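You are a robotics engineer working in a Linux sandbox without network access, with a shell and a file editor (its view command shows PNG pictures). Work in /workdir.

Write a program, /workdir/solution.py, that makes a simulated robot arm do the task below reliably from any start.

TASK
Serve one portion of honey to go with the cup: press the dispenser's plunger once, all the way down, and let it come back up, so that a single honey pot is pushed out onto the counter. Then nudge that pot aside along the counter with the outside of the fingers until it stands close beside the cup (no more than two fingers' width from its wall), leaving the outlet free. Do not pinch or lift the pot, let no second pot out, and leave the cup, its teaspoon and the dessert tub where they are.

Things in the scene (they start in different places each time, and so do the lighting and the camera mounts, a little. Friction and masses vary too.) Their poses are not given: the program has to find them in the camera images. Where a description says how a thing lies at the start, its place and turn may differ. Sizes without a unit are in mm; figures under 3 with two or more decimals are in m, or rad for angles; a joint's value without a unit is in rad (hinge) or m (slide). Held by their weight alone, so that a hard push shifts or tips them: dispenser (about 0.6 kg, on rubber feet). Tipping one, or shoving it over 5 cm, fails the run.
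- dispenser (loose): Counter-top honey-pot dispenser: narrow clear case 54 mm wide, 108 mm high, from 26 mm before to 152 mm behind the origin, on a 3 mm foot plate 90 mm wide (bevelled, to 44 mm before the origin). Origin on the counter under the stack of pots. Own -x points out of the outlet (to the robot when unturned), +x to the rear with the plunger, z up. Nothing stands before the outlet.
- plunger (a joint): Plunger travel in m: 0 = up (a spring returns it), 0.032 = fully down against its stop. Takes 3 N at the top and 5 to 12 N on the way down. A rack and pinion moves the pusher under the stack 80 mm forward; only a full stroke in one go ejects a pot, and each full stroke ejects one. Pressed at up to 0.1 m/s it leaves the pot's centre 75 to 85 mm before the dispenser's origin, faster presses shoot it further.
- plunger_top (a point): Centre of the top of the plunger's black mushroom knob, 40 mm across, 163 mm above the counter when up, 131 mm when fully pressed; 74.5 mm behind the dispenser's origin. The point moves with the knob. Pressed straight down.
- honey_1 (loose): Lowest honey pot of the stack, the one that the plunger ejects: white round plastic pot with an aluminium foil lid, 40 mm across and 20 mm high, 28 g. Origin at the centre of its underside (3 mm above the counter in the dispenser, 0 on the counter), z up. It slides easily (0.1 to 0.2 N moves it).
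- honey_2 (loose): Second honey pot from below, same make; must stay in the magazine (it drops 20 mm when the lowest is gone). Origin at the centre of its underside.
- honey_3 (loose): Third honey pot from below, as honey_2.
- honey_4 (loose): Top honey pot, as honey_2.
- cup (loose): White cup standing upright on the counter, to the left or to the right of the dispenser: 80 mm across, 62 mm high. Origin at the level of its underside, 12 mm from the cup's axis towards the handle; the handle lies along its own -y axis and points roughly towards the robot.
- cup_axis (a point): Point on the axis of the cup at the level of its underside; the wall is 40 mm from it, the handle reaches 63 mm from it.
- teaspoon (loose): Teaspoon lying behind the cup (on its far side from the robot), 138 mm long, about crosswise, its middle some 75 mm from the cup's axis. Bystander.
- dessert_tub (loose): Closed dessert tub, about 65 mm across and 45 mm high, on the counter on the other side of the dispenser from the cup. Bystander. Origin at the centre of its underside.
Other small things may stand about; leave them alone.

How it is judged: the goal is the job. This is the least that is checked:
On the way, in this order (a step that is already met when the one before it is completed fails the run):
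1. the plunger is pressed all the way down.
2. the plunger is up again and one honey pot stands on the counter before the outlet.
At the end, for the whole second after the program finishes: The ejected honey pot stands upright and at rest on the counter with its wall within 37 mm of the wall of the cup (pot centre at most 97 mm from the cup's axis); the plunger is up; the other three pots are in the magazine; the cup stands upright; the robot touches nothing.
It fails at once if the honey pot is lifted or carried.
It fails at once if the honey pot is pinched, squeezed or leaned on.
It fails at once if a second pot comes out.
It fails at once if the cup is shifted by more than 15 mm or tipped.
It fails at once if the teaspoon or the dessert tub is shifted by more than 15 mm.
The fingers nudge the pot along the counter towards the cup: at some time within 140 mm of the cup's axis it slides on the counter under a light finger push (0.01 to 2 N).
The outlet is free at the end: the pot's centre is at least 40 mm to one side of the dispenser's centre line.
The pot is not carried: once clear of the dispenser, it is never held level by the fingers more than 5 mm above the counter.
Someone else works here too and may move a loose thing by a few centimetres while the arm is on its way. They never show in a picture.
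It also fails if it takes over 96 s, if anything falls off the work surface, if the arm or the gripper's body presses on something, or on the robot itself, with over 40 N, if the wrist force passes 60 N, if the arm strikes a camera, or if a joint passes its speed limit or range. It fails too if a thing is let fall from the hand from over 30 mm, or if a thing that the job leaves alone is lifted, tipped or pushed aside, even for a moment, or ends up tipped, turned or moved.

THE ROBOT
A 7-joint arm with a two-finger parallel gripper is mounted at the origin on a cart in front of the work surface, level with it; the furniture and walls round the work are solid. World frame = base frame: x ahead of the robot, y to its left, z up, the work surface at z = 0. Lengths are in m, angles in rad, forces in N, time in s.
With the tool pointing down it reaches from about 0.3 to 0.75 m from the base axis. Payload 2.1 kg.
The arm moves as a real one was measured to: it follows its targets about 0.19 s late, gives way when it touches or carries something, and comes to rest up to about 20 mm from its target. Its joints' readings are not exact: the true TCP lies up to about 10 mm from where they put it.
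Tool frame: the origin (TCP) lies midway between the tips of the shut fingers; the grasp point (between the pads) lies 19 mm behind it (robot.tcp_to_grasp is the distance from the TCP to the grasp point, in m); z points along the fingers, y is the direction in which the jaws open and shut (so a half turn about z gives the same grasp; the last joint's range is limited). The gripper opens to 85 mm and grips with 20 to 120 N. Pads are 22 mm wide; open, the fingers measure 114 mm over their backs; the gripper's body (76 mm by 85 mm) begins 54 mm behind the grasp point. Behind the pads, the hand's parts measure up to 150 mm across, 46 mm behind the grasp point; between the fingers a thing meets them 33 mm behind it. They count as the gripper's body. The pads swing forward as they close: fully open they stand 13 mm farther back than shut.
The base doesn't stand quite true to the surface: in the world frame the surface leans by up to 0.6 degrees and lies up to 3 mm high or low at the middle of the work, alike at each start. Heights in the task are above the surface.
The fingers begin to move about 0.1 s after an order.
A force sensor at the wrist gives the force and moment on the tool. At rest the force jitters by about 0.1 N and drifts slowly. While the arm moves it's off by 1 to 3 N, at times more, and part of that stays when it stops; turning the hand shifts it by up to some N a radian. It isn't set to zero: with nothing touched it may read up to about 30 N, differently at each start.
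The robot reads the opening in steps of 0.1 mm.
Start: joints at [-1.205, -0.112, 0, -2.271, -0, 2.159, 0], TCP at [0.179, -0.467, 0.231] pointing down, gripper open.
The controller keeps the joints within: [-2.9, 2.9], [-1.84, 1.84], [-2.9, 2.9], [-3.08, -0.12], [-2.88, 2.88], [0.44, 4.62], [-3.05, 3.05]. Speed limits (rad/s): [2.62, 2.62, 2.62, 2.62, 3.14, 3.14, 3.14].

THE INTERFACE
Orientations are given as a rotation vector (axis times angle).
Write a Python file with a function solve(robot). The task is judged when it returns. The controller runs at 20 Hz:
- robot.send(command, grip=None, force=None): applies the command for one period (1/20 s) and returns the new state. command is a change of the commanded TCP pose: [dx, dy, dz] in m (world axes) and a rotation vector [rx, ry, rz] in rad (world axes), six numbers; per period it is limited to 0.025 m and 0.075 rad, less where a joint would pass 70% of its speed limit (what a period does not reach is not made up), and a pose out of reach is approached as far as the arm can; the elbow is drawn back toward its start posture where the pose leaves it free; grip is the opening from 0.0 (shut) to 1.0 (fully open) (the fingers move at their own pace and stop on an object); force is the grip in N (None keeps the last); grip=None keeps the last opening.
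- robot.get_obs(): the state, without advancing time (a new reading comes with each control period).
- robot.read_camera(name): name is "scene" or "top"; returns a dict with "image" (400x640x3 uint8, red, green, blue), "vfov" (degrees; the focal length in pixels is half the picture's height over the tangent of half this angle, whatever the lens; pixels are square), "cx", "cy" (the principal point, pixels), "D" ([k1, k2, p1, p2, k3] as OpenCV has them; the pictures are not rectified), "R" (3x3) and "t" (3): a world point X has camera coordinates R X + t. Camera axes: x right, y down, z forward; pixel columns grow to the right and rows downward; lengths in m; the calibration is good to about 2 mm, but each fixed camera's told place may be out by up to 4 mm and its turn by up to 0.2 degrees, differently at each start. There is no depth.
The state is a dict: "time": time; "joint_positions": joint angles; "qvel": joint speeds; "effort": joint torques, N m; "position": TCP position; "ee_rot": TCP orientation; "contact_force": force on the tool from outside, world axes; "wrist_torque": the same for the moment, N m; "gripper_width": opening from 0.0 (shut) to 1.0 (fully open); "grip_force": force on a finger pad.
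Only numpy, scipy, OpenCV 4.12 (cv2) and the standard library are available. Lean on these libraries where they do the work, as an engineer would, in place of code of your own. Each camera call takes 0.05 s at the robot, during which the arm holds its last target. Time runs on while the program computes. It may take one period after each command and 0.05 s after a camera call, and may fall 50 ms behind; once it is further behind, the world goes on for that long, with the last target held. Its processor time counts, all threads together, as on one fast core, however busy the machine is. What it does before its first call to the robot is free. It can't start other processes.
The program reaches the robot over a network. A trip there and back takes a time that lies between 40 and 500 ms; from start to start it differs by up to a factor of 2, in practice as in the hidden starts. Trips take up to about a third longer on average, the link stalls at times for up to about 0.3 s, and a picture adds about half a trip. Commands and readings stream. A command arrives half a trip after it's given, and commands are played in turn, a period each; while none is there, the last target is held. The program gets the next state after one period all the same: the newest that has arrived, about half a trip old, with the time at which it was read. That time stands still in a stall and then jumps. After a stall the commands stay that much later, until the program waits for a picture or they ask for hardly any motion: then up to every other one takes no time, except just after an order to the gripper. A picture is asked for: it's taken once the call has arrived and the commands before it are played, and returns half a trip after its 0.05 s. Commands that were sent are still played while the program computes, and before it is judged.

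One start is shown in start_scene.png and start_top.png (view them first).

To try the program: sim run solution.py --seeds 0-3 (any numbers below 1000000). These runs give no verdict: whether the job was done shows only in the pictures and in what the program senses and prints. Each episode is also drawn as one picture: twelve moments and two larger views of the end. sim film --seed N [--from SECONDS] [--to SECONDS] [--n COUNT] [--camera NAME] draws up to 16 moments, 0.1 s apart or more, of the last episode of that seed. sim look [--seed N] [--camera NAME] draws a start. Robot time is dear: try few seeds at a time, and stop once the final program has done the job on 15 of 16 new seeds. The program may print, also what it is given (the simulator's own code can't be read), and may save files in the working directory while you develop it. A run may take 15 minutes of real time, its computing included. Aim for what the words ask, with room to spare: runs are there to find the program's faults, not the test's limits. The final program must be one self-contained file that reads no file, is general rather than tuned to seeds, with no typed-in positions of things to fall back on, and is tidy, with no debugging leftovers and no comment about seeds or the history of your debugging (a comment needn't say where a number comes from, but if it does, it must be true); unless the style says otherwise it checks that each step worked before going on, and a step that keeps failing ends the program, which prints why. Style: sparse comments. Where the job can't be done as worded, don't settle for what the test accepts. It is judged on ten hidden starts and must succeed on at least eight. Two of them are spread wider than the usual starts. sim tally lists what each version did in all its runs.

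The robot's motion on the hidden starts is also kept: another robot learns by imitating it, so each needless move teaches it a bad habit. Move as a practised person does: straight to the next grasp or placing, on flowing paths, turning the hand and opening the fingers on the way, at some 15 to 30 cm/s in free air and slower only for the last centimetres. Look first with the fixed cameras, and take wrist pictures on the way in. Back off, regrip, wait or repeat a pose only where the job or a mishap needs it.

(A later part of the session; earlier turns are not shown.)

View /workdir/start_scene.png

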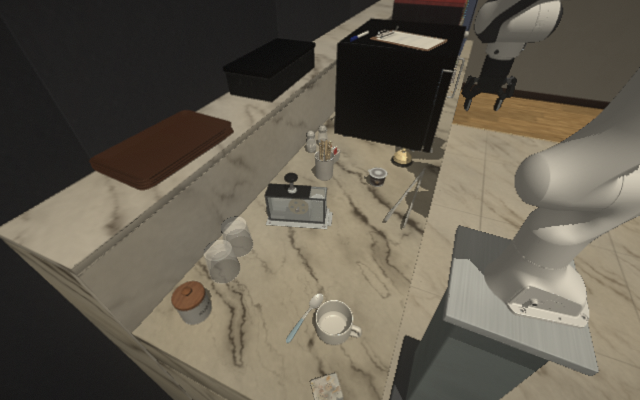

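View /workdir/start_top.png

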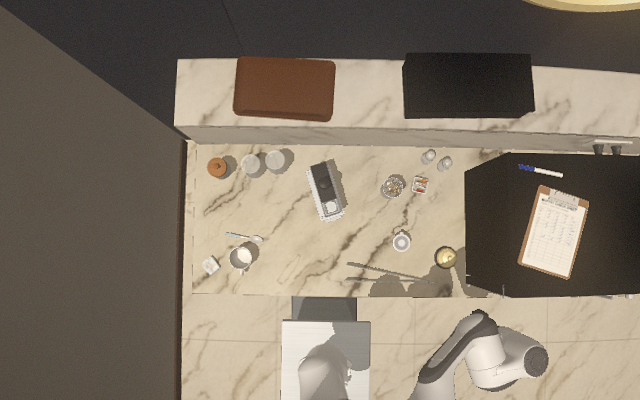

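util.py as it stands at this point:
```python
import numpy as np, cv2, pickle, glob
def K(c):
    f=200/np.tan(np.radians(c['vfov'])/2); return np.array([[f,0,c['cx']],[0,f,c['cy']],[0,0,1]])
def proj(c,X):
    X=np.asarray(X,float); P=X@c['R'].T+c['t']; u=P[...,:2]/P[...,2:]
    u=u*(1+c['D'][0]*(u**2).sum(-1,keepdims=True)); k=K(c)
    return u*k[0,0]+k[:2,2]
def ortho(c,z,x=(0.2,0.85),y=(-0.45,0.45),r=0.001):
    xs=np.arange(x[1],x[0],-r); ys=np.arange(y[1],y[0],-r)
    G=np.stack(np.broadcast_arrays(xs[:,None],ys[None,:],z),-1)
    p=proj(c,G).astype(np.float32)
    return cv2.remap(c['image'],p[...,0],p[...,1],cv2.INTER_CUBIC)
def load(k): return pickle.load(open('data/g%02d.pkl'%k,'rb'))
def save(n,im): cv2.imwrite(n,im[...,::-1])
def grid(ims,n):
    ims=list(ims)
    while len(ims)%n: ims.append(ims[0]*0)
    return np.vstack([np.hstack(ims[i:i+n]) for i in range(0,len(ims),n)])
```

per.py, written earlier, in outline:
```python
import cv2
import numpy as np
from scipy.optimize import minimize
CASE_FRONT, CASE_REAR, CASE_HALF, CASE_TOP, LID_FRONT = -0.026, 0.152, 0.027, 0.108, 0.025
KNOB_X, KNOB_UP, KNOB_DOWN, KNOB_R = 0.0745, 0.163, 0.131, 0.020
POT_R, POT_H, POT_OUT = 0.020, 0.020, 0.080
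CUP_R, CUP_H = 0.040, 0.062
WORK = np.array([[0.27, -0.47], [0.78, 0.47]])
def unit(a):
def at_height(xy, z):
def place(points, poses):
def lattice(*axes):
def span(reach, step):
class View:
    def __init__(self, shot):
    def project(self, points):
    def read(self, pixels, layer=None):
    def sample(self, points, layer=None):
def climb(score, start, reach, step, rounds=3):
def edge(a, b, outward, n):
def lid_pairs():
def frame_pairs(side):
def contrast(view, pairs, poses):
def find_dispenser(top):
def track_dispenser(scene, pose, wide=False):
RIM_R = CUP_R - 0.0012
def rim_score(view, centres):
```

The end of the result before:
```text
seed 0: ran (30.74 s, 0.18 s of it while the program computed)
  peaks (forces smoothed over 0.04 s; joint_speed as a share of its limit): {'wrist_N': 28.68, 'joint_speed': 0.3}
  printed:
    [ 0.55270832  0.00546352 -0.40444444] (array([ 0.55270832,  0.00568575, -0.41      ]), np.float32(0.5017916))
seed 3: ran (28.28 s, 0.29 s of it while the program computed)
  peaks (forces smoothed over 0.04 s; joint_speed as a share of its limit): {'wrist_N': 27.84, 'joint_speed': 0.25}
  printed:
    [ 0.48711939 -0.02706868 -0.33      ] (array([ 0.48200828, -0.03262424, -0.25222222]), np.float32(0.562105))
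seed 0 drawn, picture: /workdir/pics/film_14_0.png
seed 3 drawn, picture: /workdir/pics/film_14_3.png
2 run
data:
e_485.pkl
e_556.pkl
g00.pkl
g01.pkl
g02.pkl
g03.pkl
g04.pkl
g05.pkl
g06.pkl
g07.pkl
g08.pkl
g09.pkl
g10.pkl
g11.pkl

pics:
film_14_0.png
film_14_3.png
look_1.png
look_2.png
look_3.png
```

View /workdir/pics/film_14_0.png

```bash
cd /workdir; cat > t3.py <<'E'
from util import *; from per import *
from scipy.spatial.transform import Rotation as Rot
np.set_printoptions(suppress=True,linewidth=200)
ims=[]
for f in ('556','485'):
    log,shots=pickle.load(open(f'data/e_{f}.pkl','rb'))
    f0=log[0][2]['contact_force']
    for i,(p,r,o) in enumerate(log):
        if i%(4 if f=='556' else 6)==0: print(i,round(o['time'],2),(p*1000).round(1),((o['position']-p)*1000).round(1),np.degrees((Rot.from_rotvec(o['ee_rot'])*Rot.from_rotvec(r).inv()).as_rotvec()).round(1),(o['contact_force']-f0).round(1))
    for tag,n,c,o,i in shots:
        print(tag,n,i,o['time'])
        if n=='scene' and tag!='s':
            p=proj(c,o['position']); ctr=np.round(p)+[0,-5]
            im=cv2.resize(cv2.getRectSubPix(c['image'],(91,91),tuple(ctr)),(455,455),interpolation=cv2.INTER_CUBIC)
            im=(255*(im/255)**.6).astype(np.uint8)
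            cv2.circle(im,tuple(((p-ctr+45.5)*5).astype(int)),2,(255,0,0),-1); ims.append(im)
    ims.append(ims[0]*0)
save('a.png',grid(ims,4))
E
python3 t3.py
```

View /workdir/a.png

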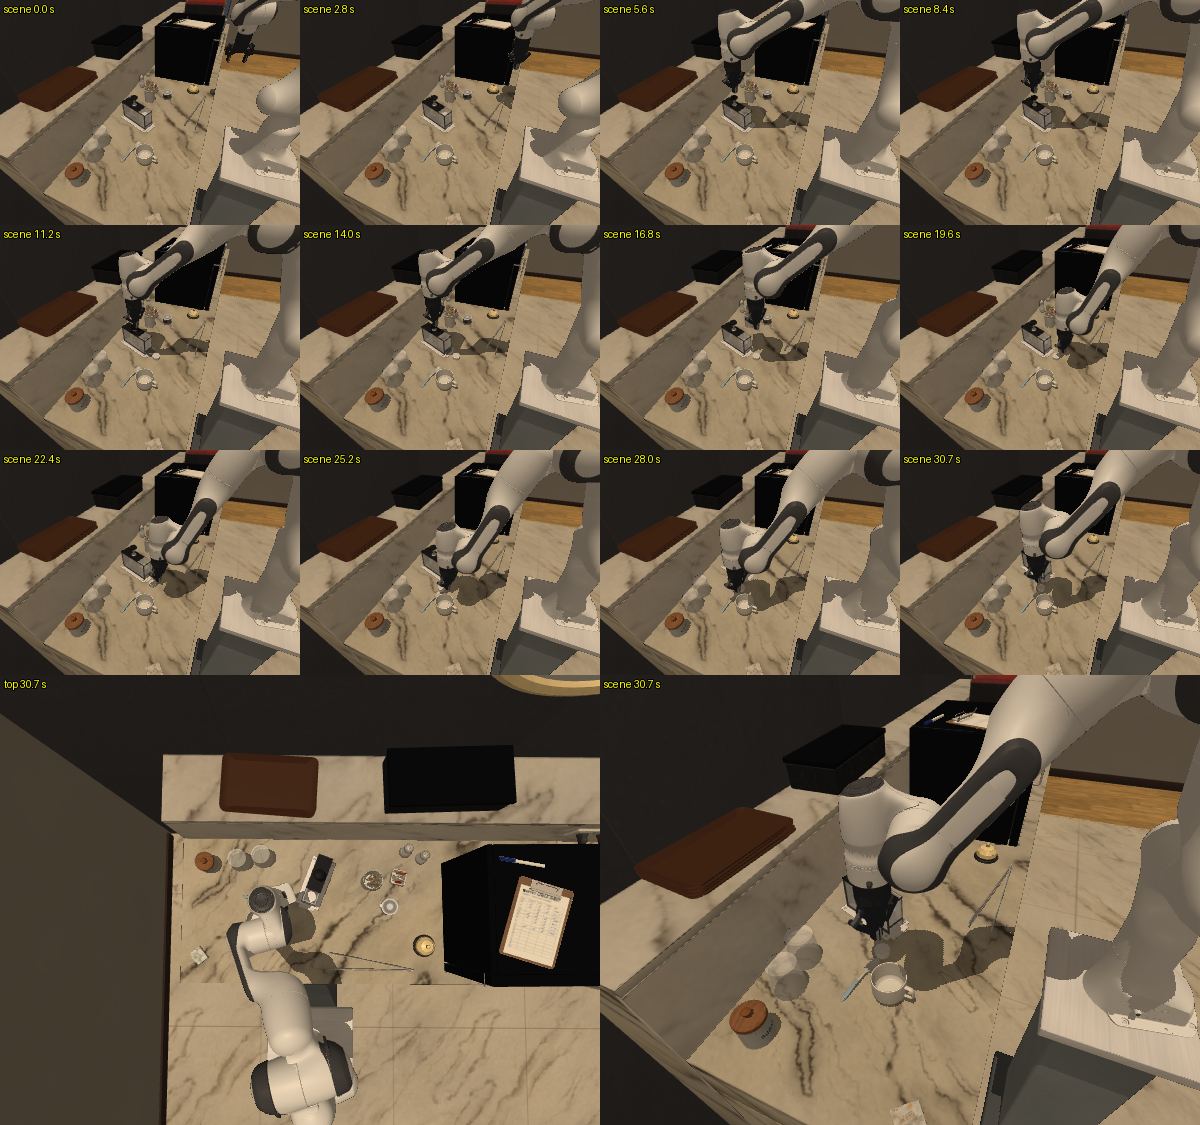

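```text
0 1.28 [ 179.1 -466.2  227.8] [-0.4 -0.4  0. ] [-0.  0. -0.] [0. 0. 0.]
4 1.54 [ 187.5 -457.8  227.3] [-8.8 -8.7  0.5] [ 0.   0.  -0.9] [ 0.  0. -0.]
8 1.72 [ 205.8 -439.6  226.2] [-27.1 -26.9   1.7] [ 0.   0.  -2.9] [0.1 0.1 0. ]
12 1.9 [ 232.5 -413.1  224.5] [-53.8 -53.4   3.4] [ 0.   0.  -5.7] [-0.1 -0.   0. ]
16 2.1 [ 266.  -379.9  222.4] [-81.9 -84.    5. ] [ 0.1  0.1 -8.5] [-1.1 -0.2  0.8]
20 2.3 [ 304.6 -341.6  220. ] [-102.8 -109.5    3.4] [  0.5   0.5 -10.1] [-0.9  0.8  0.9]
24 2.52 [ 346.7 -299.7  217.4] [-114.2 -122.8    3.2] [  0.8   1.  -11.2] [-2.9 -0.7 -0.2]
28 2.75 [ 390.9 -255.8  214.6] [-120.5 -128.4    5.4] [  0.8   1.2 -12. ] [ 0.5  2.4 -1.7]
32 2.92 [ 435.4 -211.6  211.8] [-141.  -146.9    7.5] [  0.7   1.1 -14. ] [-0.8 -0.7 -0. ]
36 3.12 [ 478.8 -168.5  209.1] [-145.1 -150.5    8. ] [  0.6   1.1 -14.5] [-2.2  0.1 -0.5]
40 3.3 [ 519.4 -128.3  206.6] [-148.2 -149.5    9.8] [  0.2   1.  -14.7] [-2.2 -1.1 -0.2]
44 3.51 [555.6 -92.3 204.4] [-144.8 -135.5    9.8] [ -0.5   0.6 -13.7] [-2.4  0.7 -1.6]
48 3.73 [585.9 -62.2 202.5] [-130.9 -116.    10.2] [ -0.1   0.2 -12.2] [-5.7 -0.3  0.4]
52 3.92 [608.6 -39.7 201. ] [-112.9  -98.2    9.6] [ -0.   -0.1 -10.3] [-5.1  0.1 -0.9]
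56 4.14 [622.1 -26.2 200.2] [-84.4 -72.7   6.9] [-0.1 -0.6 -7.4] [-4.7 -3.1 -1. ]
60 4.33 [625.4 -23.  200. ] [-53.9 -45.9   3.6] [ 0.1 -1.2 -4.4] [-5.9 -0.8 -0.1]
64 4.53 [625.4 -23.  200. ] [-27.4 -19.5   0.6] [ 0.4 -1.4 -1.7] [-4.7  0.5 -1. ]
68 4.69 [625.4 -23.  200. ] [-12.6  -5.5  -0.9] [ 0.6 -1.3 -0.2] [-6.3 -2.2  0.2]
72 4.94 [625.4 -23.  200. ] [-0.9  2.5 -2.9] [ 0.7 -1.2  0.7] [-5.4 -0.9  0.2]
76 5.12 [625.4 -23.  200. ] [ 0.5  0.5 -3.3] [ 0.3 -1.2  0.5] [-6.7 -1.4 -0.5]
80 6.82 [625.4 -23.  200.1] [ 1.9 -2.9 -4.5] [-0.7 -1.1  0.2] [-5.8 -1.1 -0.3]
84 7.06 [624.9 -22.5 201.7] [ 2.4 -3.4 -6.1] [-0.7 -1.1  0.2] [-5.9 -1.1 -0.3]
88 7.26 [624.4 -22.  203.3] [ 2.9 -3.8 -7.7] [-0.7 -1.1  0.2] [-5.9 -1.2 -0.3]
92 7.46 [624.4 -22.  203.4] [ 3.  -3.9 -7.9] [-0.7 -1.1  0.1] [-6.  -1.  -0.2]
96 7.61 [624.4 -22.  203.4] [ 3.3 -3.6 -7.6] [-0.7 -1.1  0. ] [-5.8 -1.1 -0.5]
100 7.87 [624.4 -22.  203.4] [ 4.  -2.6 -6.7] [-0.7 -1.1 -0.1] [-5.7 -1.1 -0.1]
104 8.05 [624.4 -22.  203.4] [ 4.2 -2.5 -6.7] [-0.7 -1.1 -0.3] [-5.8 -1.  -0.4]
108 8.23 [624.4 -22.  197.4] [ 4.2 -2.6 -0.9] [-0.8 -1.  -0.4] [-5.8 -1.1 -0.1]
112 8.41 [624.4 -22.  191.4] [ 4.3 -2.6  5. ] [-0.8 -1.  -0.5] [-5.9 -1.2 -0.1]
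116 8.65 [624.4 -22.  185.4] [ 4.4 -2.6 10.8] [-0.8 -1.  -0.5] [-5.9 -1.5 -0.4]
120 8.86 [624.4 -22.  179.4] [ 4.3 -2.8 16.5] [-0.8 -1.  -0.6] [-6.  -1.2 -0.4]
124 9.06 [624.4 -22.  173.4] [ 3.7 -2.8 20.2] [-0.9 -0.8 -0.6] [-6.5 -1.6  0.1]
128 9.27 [624.4 -22.  167.4] [ 2.1 -2.7 20.1] [-0.9 -0.2 -0.6] [-5.3 -1.3  0. ]
132 9.44 [624.4 -22.  161.4] [ 0.4 -2.7 20.8] [-0.8  0.3 -0.5] [-6.1 -0.9  0.7]
136 9.66 [624.4 -22.  155.4] [-0.2 -2.6 20.7] [-0.8  0.5 -0.5] [-5.4 -1.8  0.4]
140 9.84 [624.4 -22.  149.4] [-0.2 -2.6 21.2] [-0.8  0.5 -0.5] [-5.8 -1.   0.4]
144 10.06 [624.4 -22.  143.4] [-0.2 -2.6 24.2] [-0.8  0.5 -0.5] [-6.8 -0.9  3.2]
148 10.24 [624.4 -22.  137.4] [-0.3 -2.6 27.9] [-0.9  0.4 -0.5] [-7.4 -0.7  3.6]
152 10.46 [624.4 -22.  131.4] [-0.3 -2.6 28.1] [-0.9  0.3 -0.5] [-6.6 -0.9  3.1]
156 10.67 [624.4 -22.  125.4] [-0.4 -2.5 27.4] [-0.8  0.3 -0.5] [-6.2 -1.7  4.3]
160 10.83 [624.4 -22.  119.4] [-0.4 -2.5 28.3] [-0.8  0.3 -0.5] [-7.1 -1.6  3.2]
164 11.05 [624.4 -22.  113.4] [-0.5 -2.5 28.1] [-0.8  0.4 -0.5] [-6.2 -1.1  3.9]
168 11.26 [624.4 -22.  107.4] [-0.3 -2.5 29.9] [-0.8  0.3 -0.5] [-9.7 -1.5  8.2]
172 11.45 [624.4 -22.  101.4] [-0.3 -2.5 35.8] [-0.8  0.3 -0.5] [-9.8 -1.2 10.7]
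176 11.66 [624.4 -22.   95.4] [-0.2 -2.5 41.6] [-0.8  0.3 -0.5] [-11.2  -1.2  15.2]
180 11.85 [624.4 -22.   90.9] [-0.1 -2.4 45.9] [-0.9  0.2 -0.5] [-12.5  -1.1  18.9]
184 11.98 [624.4 -22.   90.9] [ 0.4 -2.4 45.8] [-0.9  0.1 -0.5] [-12.6  -1.   20.9]
188 12.99 [624.4 -22.   92.1] [ 2.7 -2.2 44.2] [-0.9 -0.5 -0.5] [-14.3  -0.8  27.4]
192 13.19 [624.4 -22.  116.2] [ 2.7 -2.2 20.1] [-0.9 -0.5 -0.5] [-14.2  -0.7  27.2]
196 13.38 [624.4 -22.  155.6] [  2.7  -2.2 -19.3] [-0.9 -0.5 -0.5] [-14.3  -0.7  27.2]
200 13.58 [624.4 -22.  189.9] [  2.7  -2.3 -53.4] [-0.9 -0.5 -0.5] [-13.5  -0.8  22.2]
204 13.73 [624.4 -22.  200. ] [  2.9  -2.3 -62.8] [-0.8 -0.6 -0.5] [-9.8 -0.9 10. ]
208 13.97 [624.4 -22.  200. ] [  3.1  -2.4 -56.3] [-0.8 -0.6 -0.5] [-8.3 -0.8  1.8]
212 15.53 [611.8 -21.  197. ] [17.9 -4.1  1.2] [-0.9 -1.1 -0.6] [-5.8 -1.3 -0.4]
216 15.75 [580.3 -18.4 189.6] [49.4 -6.7  8.6] [-0.9 -1.1 -0.6] [-5.8 -1.4 -0.4]
220 15.96 [539.3 -15.  180. ] [ 90.4 -10.   18.2] [-0.9 -1.1 -0.6] [-5.7 -1.3 -0.2]
224 16.12 [498.3 -11.6 170.4] [126.6 -12.7  23.8] [-0.9 -0.6 -0.5] [-4.1 -1.3  0.7]
228 16.37 [466.7  -9.1 163. ] [126.3 -12.2  18.9] [-0.9  0.9 -0.4] [-5.3 -3.1 -0.5]
232 16.57 [454.1  -8.  160. ] [103.  -10.2  14.2] [-0.9  1.1 -0.2] [-6.2 -1.2  0.2]
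236 16.72 [454.8  -8.3 150.4] [70.5 -7.5 17.4] [-0.9  1.3 -0.1] [-6.1  0.5 -0.4]
240 16.94 [456.5  -9.  126.3] [28.9 -4.2 34.6] [-0.9  1.3  0.1] [-5.8 -2.1 -0.7]
244 17.16 [458.7  -9.9  95. ] [ 2.5 -1.9 62.1] [-1.   1.3  0.2] [-6.8 -0.3  0.6]
248 17.36 [461.  -10.8  63.7] [-4.3 -0.9 90.4] [-1.   0.8  0.2] [-6.1 -1.7  0.1]
252 17.52 [462.7 -11.5  39.6] [ -6.7  -0.5 104.2] [-0.9  0.3  0.1] [-5.6  0.  -1. ]
256 17.77 [463.4 -11.8  30. ] [-6.6 -0.3 79.1] [-0.7 -0.   0.1] [-6.6 -1.1 -0.7]
260 17.92 [463.4 -11.8  30. ] [-5.3 -0.4 53.8] [-0.6  0.   0. ] [-5.3  0.3 -0.4]
264 18.14 [463.4 -11.8  30. ] [-5.1 -0.6 19.5] [-0.3  0.3 -0.1] [-7.8 -1.5 -0.5]
268 18.37 [463.4 -11.8  30. ] [-7.  -0.7 -0.1] [-0.2  0.6 -0.2] [-5.8 -1.5  0.3]
272 18.51 [463.6 -11.7  29.6] [-6.7 -0.9 -1.5] [-0.2  0.7 -0.2] [-6.  -1.2 -0.1]
276 18.74 [466.9 -11.4  22. ] [-7.9 -1.3  7.1] [-0.2  0.5 -0.2] [-6.  -1.3  0.2]
280 18.96 [470.1 -11.   14.5] [-11.1  -1.7  14.7] [-0.2  0.5 -0.2] [-6.  -1.2 -0.1]
284 19.16 [470.3 -11.   14. ] [-11.3  -1.7  15.1] [-0.2  0.5 -0.2] [-6.1 -1.2 -0. ]
288 19.37 [470.3 -11.   14. ] [-10.5  -1.4  13.5] [-0.2  0.4 -0.1] [-6.2 -1.4 -0.5]
292 19.56 [470.3 -11.   14. ] [-8.  -0.8  6.7] [-0.2  0.3 -0.1] [-5.6 -1.6 -0.2]
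296 19.75 [470.3 -11.   14. ] [-6.5 -0.7  1.1] [-0.2  0.5 -0.1] [-6.2 -1.3  0. ]
300 21.29 [471.9  -6.9  14. ] [-6.9 -4.9  0.7] [-0.2  0.5 -0.1] [-5.8 -1.   0. ]
304 21.49 [476.2   3.7  14. ] [-11.1 -15.5   0.7] [-0.2  0.5 -0.1] [-6.  -1.   0.1]
308 21.69 [482.1  18.4  14. ] [-17.  -30.    0.8] [-0.2  0.5 -0. ] [-6.2 -1.1  0.1]
312 21.83 [488.8  35.   14. ] [-22.9 -44.9   1.1] [-0.2  0.4  0.1] [-5.2 -1.1  0.2]
316 22.08 [495.2  50.9  14. ] [-24.7 -51.6   2.2] [-0.2  0.1  0.9] [-5.6 -2.2  0.5]
320 22.15 [500.4  63.9  14. ] [-27.9 -60.4   2.3] [-0.2 -0.   1. ] [-6.  -1.5 -0.8]
324 22.48 [503.5  71.5  14. ] [-18.8 -41.8   2. ] [-0.1 -0.6  0.9] [-7.  -1.8  0.3]
328 22.68 [503.9  72.5  14. ] [-13.8 -31.3   1.3] [-0.  -0.9  1. ] [-6.4 -1.8  0.3]
332 22.89 [503.9  72.5  14. ] [ -8.4 -22.1   1.5] [ 0.  -1.2  0.8] [-5.5 -0.5 -0.1]
336 23.05 [503.9  72.5  14. ] [ -4.6 -11.5   1.2] [ 0.1 -1.2  0.8] [-7.  -1.7  1. ]
340 24.06 [505.5  76.6  14. ] [-2.2 -6.4  0.2] [ 0.2 -1.2  0.9] [-6.2 -1.3  0. ]
344 24.27 [509.8  87.2  14. ] [ -6.4 -16.9   0.2] [ 0.2 -1.2  0.9] [-6.2 -1.3  0.2]
348 24.45 [515.7 101.9  14. ] [-12.4 -31.7   0.2] [ 0.2 -1.2  0.9] [-6.1 -1.4  0.1]
352 24.7 [522.3 118.5  14. ] [-19.  -48.2   0.3] [ 0.2 -1.2  0.9] [-6.4 -1.5 -0. ]
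356 24.9 [528.7 134.4  14. ] [-23.9 -60.6   0.7] [ 0.2 -1.2  0.9] [-6.4 -1.4 -0.3]
360 25.11 [534.  147.4  14. ] [-25.  -61.7   1.1] [ 0.2 -1.2  0.8] [-6.2 -1.5 -0.9]
364 25.29 [537. 155.  14.] [-22.8 -55.1   1.4] [ 0.2 -1.2  0.8] [-5.9 -1.7 -0.1]
368 25.51 [537.5 156.1  14. ] [-16.2 -38.    1.5] [ 0.3 -1.2  0.8] [-5.3 -2.4 -0.5]
372 25.7 [537.5 156.1  14. ] [-10.1 -22.7   1.4] [ 0.4 -1.1  0.8] [-6.9 -1.7  0.3]
376 25.87 [537.5 156.1  14. ] [ -5.5 -11.8   1.1] [ 0.4 -1.1  0.8] [-5.5 -1.5 -0.1]
380 26.92 [536.7 154.1  24.4] [  0.3  -0.1 -10.5] [ 0.4 -1.1  0.8] [-6.2 -1.5 -0.1]
384 27.12 [534.8 149.5  49.2] [  2.2   4.5 -35.3] [ 0.4 -1.1  0.8] [-6.2 -1.5 -0.1]
388 27.32 [532.6 144.   78.8] [  4.4  10.  -64.9] [ 0.4 -1.1  0.8] [-6.1 -1.4  0. ]
392 27.5 [530.8 139.4 103.6] [  6.3  14.6 -89.6] [ 0.4 -1.1  0.8] [-6.1 -1.3  0. ]
396 27.76 [530.  137.5 114. ] [  8.6  16.4 -94.5] [ 0.3 -0.8  0.8] [-6.2 -0.5 -0.4]
s top 0 0.4917
s scene 0 1.175
hover scene 80 6.0333
hover top 80 6.7083
down scene 188 12.9417
up scene 209 14.65
up top 209 15.3583
beside scene 297 20.4167
beside top 297 21.0833
push scene 337 23.8917
push scene 377 26.7417
end scene 397 28.4167
end top 397 29.225
0 1.02 [ 179.  -466.2  227.8] [-0.3 -0.3  0. ] [ 0.  0. -0.] [0. 0. 0.]
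6 1.32 [ 192.9 -450.9  226.8] [-14.2 -15.7   1.1] [ 0.   0.  -1.9] [-0. -0. -0.]
12 1.62 [ 224.2 -416.4  224.5] [-42.6 -48.9   3.2] [ 0.   0.1 -5.8] [-0.9 -0.5  0.7]
18 1.91 [ 268.2 -367.7  221.2] [-64.5 -79.7   1.1] [ 0.6  0.6 -8.6] [ 0.3 -1.3 -1.2]
24 2.21 [ 320.6 -309.9  217.4] [-81.6 -99.2   2.9] [  0.9   1.1 -10.3] [-0.4 -0.6 -0.2]
30 2.5 [ 376.8 -248.   213.2] [ -96.2 -114.2    5.6] [  0.8   1.1 -12.3] [-1.2 -1.7 -0.4]
36 2.81 [ 432.2 -186.9  209.1] [ -96.4 -113.2    6. ] [  0.6   1.1 -12.4] [-0.3  0.2 -0.6]
42 3.1 [ 482.3 -131.6  205.4] [ -95.8 -105.2    8.1] [ -0.    0.8 -11.9] [-3.8  0.1 -1. ]
48 3.42 [522.6 -87.1 202.5] [-86.3 -83.    7.3] [-0.4  0.3 -9.7] [-1.6  1.1  0.2]
54 3.71 [548.6 -58.4 200.5] [-66.3 -59.5   6.3] [ 0.2  0.1 -7.1] [-0.2  0.9  0.1]
60 4.02 [556.  -50.3 200. ] [-34.  -26.8   2.7] [ 0.3 -0.2 -2.9] [ 0.1 -1.   0.1]
66 4.29 [556.  -50.3 200. ] [-10.3  -3.   -0.6] [ 0.5 -0.5  0. ] [0.1 0.6 0.4]
72 4.59 [556.  -50.3 200. ] [-2.3  2.  -2.4] [ 0.6 -0.5  0.7] [-1.1  0.3  0.1]
78 4.89 [556.  -50.3 200. ] [-1.9  0.3 -2.3] [ 0.4 -0.5  0.5] [-1.3  0.7 -0.2]
84 6.49 [556.9 -50.4 201.2] [-2.6 -0.2 -3.8] [ 0.2 -0.5  0.5] [-1.2  0.4 -0.2]
90 6.8 [557.9 -50.6 202.4] [-3.4 -0.2 -4.9] [ 0.1 -0.5  0.5] [-1.2  0.3 -0.4]
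96 7.12 [557.9 -50.6 202.4] [-1.5 -0.8 -3.2] [-0.  -0.7  0.5] [-1.   0.4 -0.5]
102 7.42 [557.9 -50.6 202.4] [-0.8 -1.2 -2.6] [-0.1 -0.8  0.5] [-1.4  0.3 -0.4]
108 7.72 [557.9 -50.6 196.4] [-0.9 -1.4  3.3] [-0.2 -0.8  0.5] [-1.4  0.  -0.3]
114 8.02 [557.9 -50.6 187.4] [-0.9 -1.7 12.2] [-0.3 -0.8  0.5] [-1.4  0.2 -0. ]
120 8.32 [557.9 -50.6 178.4] [-2.1 -1.6 16.2] [-0.2 -0.2  0.5] [-1.1 -0.1  0.3]
126 8.59 [557.9 -50.6 169.4] [-3.6 -1.4 17.3] [-0.1  0.5  0.5] [-1.   0.3  0.1]
132 8.88 [557.9 -50.6 160.4] [-1.8 -1.4 18.5] [-0.1  0.5  0.5] [-1.2 -0.3 -0.3]
138 9.2 [557.9 -50.6 151.4] [-0.3 -1.5 18.3] [-0.1  0.5  0.5] [-1.7  0.4  0.8]
144 9.46 [557.9 -50.6 142.4] [-0.4 -1.4 24.2] [-0.1  0.4  0.5] [-2.5  0.2  3.4]
150 9.82 [557.9 -50.6 133.4] [-0.5 -1.4 24.2] [-0.1  0.3  0.5] [-2.   0.5  3.5]
156 10.1 [557.9 -50.6 124.4] [-0.6 -1.4 24. ] [-0.1  0.4  0.5] [-2.2  0.7  3.2]
162 10.39 [557.9 -50.6 115.4] [-0.6 -1.4 24.7] [-0.1  0.4  0.5] [-2.6  1.   3.5]
168 10.71 [557.9 -50.6 106.4] [-0.5 -1.4 31.2] [-0.2  0.3  0.5] [-5.4  0.8 11.4]
174 10.98 [557.9 -50.6  97.4] [-0.5 -1.4 40. ] [-0.2  0.3  0.6] [-7.9  1.1 17.8]
180 11.32 [557.9 -50.6  97.4] [-0.2 -1.4 39.7] [-0.3  0.1  0.6] [-10.3   1.3  23.8]
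186 12.17 [557.9 -50.6 113.4] [ 0.4 -1.4 23.6] [-0.4 -0.2  0.6] [-10.5   1.4  25.8]
192 12.47 [557.9 -50.6 167.5] [  0.5  -1.4 -30.4] [-0.4 -0.2  0.6] [-10.    1.4  22.6]
198 12.74 [557.9 -50.6 200. ] [  0.8  -1.6 -61.8] [-0.5 -0.3  0.6] [-3.8  1.1  2.3]
204 14.1 [557.1 -50.1 199.8] [ 5.9 -4.5 -1.7] [-0.9 -1.   0.4] [-1.3  0.4 -0.4]
210 14.41 [528.5 -30.3 191.8] [ 34.5 -24.2   6.3] [-0.9 -1.   0.4] [-1.1  0.3 -0.5]
216 14.72 [477.5   4.9 177.5] [ 82.7 -55.8  17.8] [-0.8 -0.7  0.7] [-1.2 -0.3  0.8]
222 14.93 [430.9  37.  164.5] [107.9 -72.6  20.5] [-0.5  0.9  1.1] [-2.  -0.9  0.3]
228 15.32 [415.   48.  159.3] [ 60.6 -36.2  10. ] [-0.5  1.4  1.3] [-3.3  1.5 -0.9]
234 15.62 [416.9  47.4 133.3] [ 30.7 -22.2  31.3] [-0.5  1.3  1.1] [ 0.   0.5 -0.3]
240 15.93 [420.3  46.3  86.9] [-0.8 -1.1 69.6] [-0.7  1.3  1.3] [-1.6  0.2 -0.5]
246 16.18 [423.4  45.3  44.6] [ -6.1  -0.2 104.3] [-0.6  0.4  1.3] [-0.8 -0.7  0.4]
252 16.49 [424.4  44.9  30. ] [-6.6  0.  79.8] [-0.1 -0.2  1. ] [-1.5 -0.1 -0.6]
258 16.8 [424.4  44.9  30. ] [-4.5 -0.9 29.8] [0.2 0.1 0.7] [-0.4  0.9 -1.4]
264 17.12 [424.4  44.9  30. ] [-7.1 -1.7 -0.7] [0.3 0.7 0.7] [-1.   0.2 -0.8]
270 17.43 [426.7  45.5  24.3] [-6.8 -1.7  4.9] [0.3 0.5 0.7] [-1.5  0.3 -0.2]
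276 17.73 [431.   46.5  13.8] [-10.9  -2.8  15.5] [0.2 0.5 0.7] [-1.2  0.3 -0.1]
282 17.98 [431.   46.5  13.8] [-10.8  -2.8  15.4] [0.2 0.5 0.7] [-1.2  0.4  0. ]
288 18.32 [431.   46.5  13.8] [-7.2 -1.5  5.1] [0.3 0.4 0.7] [-0.6  0.9  0.5]
294 19.87 [430.2  44.1  13.8] [-4.3  1.   0.9] [0.2 0.5 0.7] [-1.2  0.3 -0.2]
300 20.15 [425.   28.   13.8] [ 0.9 17.1  0.9] [0.2 0.5 0.7] [-1.3  0.3 -0.2]
306 20.49 [417.1   3.6  13.8] [ 9.2 36.9  0.8] [0.1 0.5 0.2] [-1.7  0.3  0.6]
312 20.76 [409.2 -20.7  13.8] [15.9 47.7 -0.4] [-0.1  0.7 -0.6] [-1.7 -0.1 -0.6]
318 21.05 [404.  -36.8  13.8] [14.8 37.7 -4.4] [-0.2  0.8 -0.5] [-1.9  1.  -0.9]
324 21.36 [403.2 -39.2  13.8] [ 8.1 15.  -5.8] [-0.3  1.  -0.4] [-1.7  1.  -0.6]
330 21.66 [403.2 -39.2  13.8] [ 3.2  1.8 -5.2] [-0.4  1.  -0.4] [-1.5  0.1  0. ]
336 22.54 [401.2 -45.5  13.8] [ 4.7  7.4 -4.9] [-0.4  1.  -0.4] [-1.   0.5 -0.1]
342 22.82 [394.8 -65.3  13.8] [11.1 26.8 -4.9] [-0.4  1.  -0.4] [-1.   0.5 -0. ]
348 23.12 [386.6 -90.5  13.8] [16.6 42.9 -5. ] [-0.3  1.  -0.3] [-0.5  0.9  0. ]
354 23.44 [ 379.3 -113.    13.8] [16.5 41.3 -5. ] [-0.4  1.  -0.2] [-0.4  1.3 -0.5]
360 23.72 [ 375.6 -124.5   13.8] [12.4 28.7 -4.8] [-0.3  1.  -0.2] [-1.1  0.5 -0.4]
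366 24.04 [ 375.5 -124.8   13.8] [ 5.1  6.9 -4.7] [-0.2  1.  -0.2] [-0.   1.   0.1]
372 24.87 [ 375.5 -124.6   14.5] [ 2.5 -0.9 -5.4] [-0.2  1.  -0.4] [-1.1  0.7 -0.1]
378 25.18 [ 377.2 -119.4   41.9] [  0.8  -6.2 -32.8] [-0.2  1.  -0.4] [-1.2  0.7 -0.2]
384 25.48 [ 379.9 -111.1   85.6] [  0.9 -14.3 -72.5] [-0.3  0.5 -0.3] [-0.9  0.1 -0.2]
390 25.72 [ 381.6 -105.9  113. ] [  3.9 -15.  -77.5] [-0.1  0.1  0.3] [-1.7 -0.3 -0.6]
s top 0 0.3583
s scene 0 0.8333
hover scene 80 5.5167
hover top 80 6.0583
down scene 183 11.9333
up scene 204 13.5417
up top 204 14.0667
beside scene 292 19.1583
beside top 292 19.7333
push scene 332 22.25
push scene 372 24.8167
end scene 392 26.325
end top 392 26.8167
```

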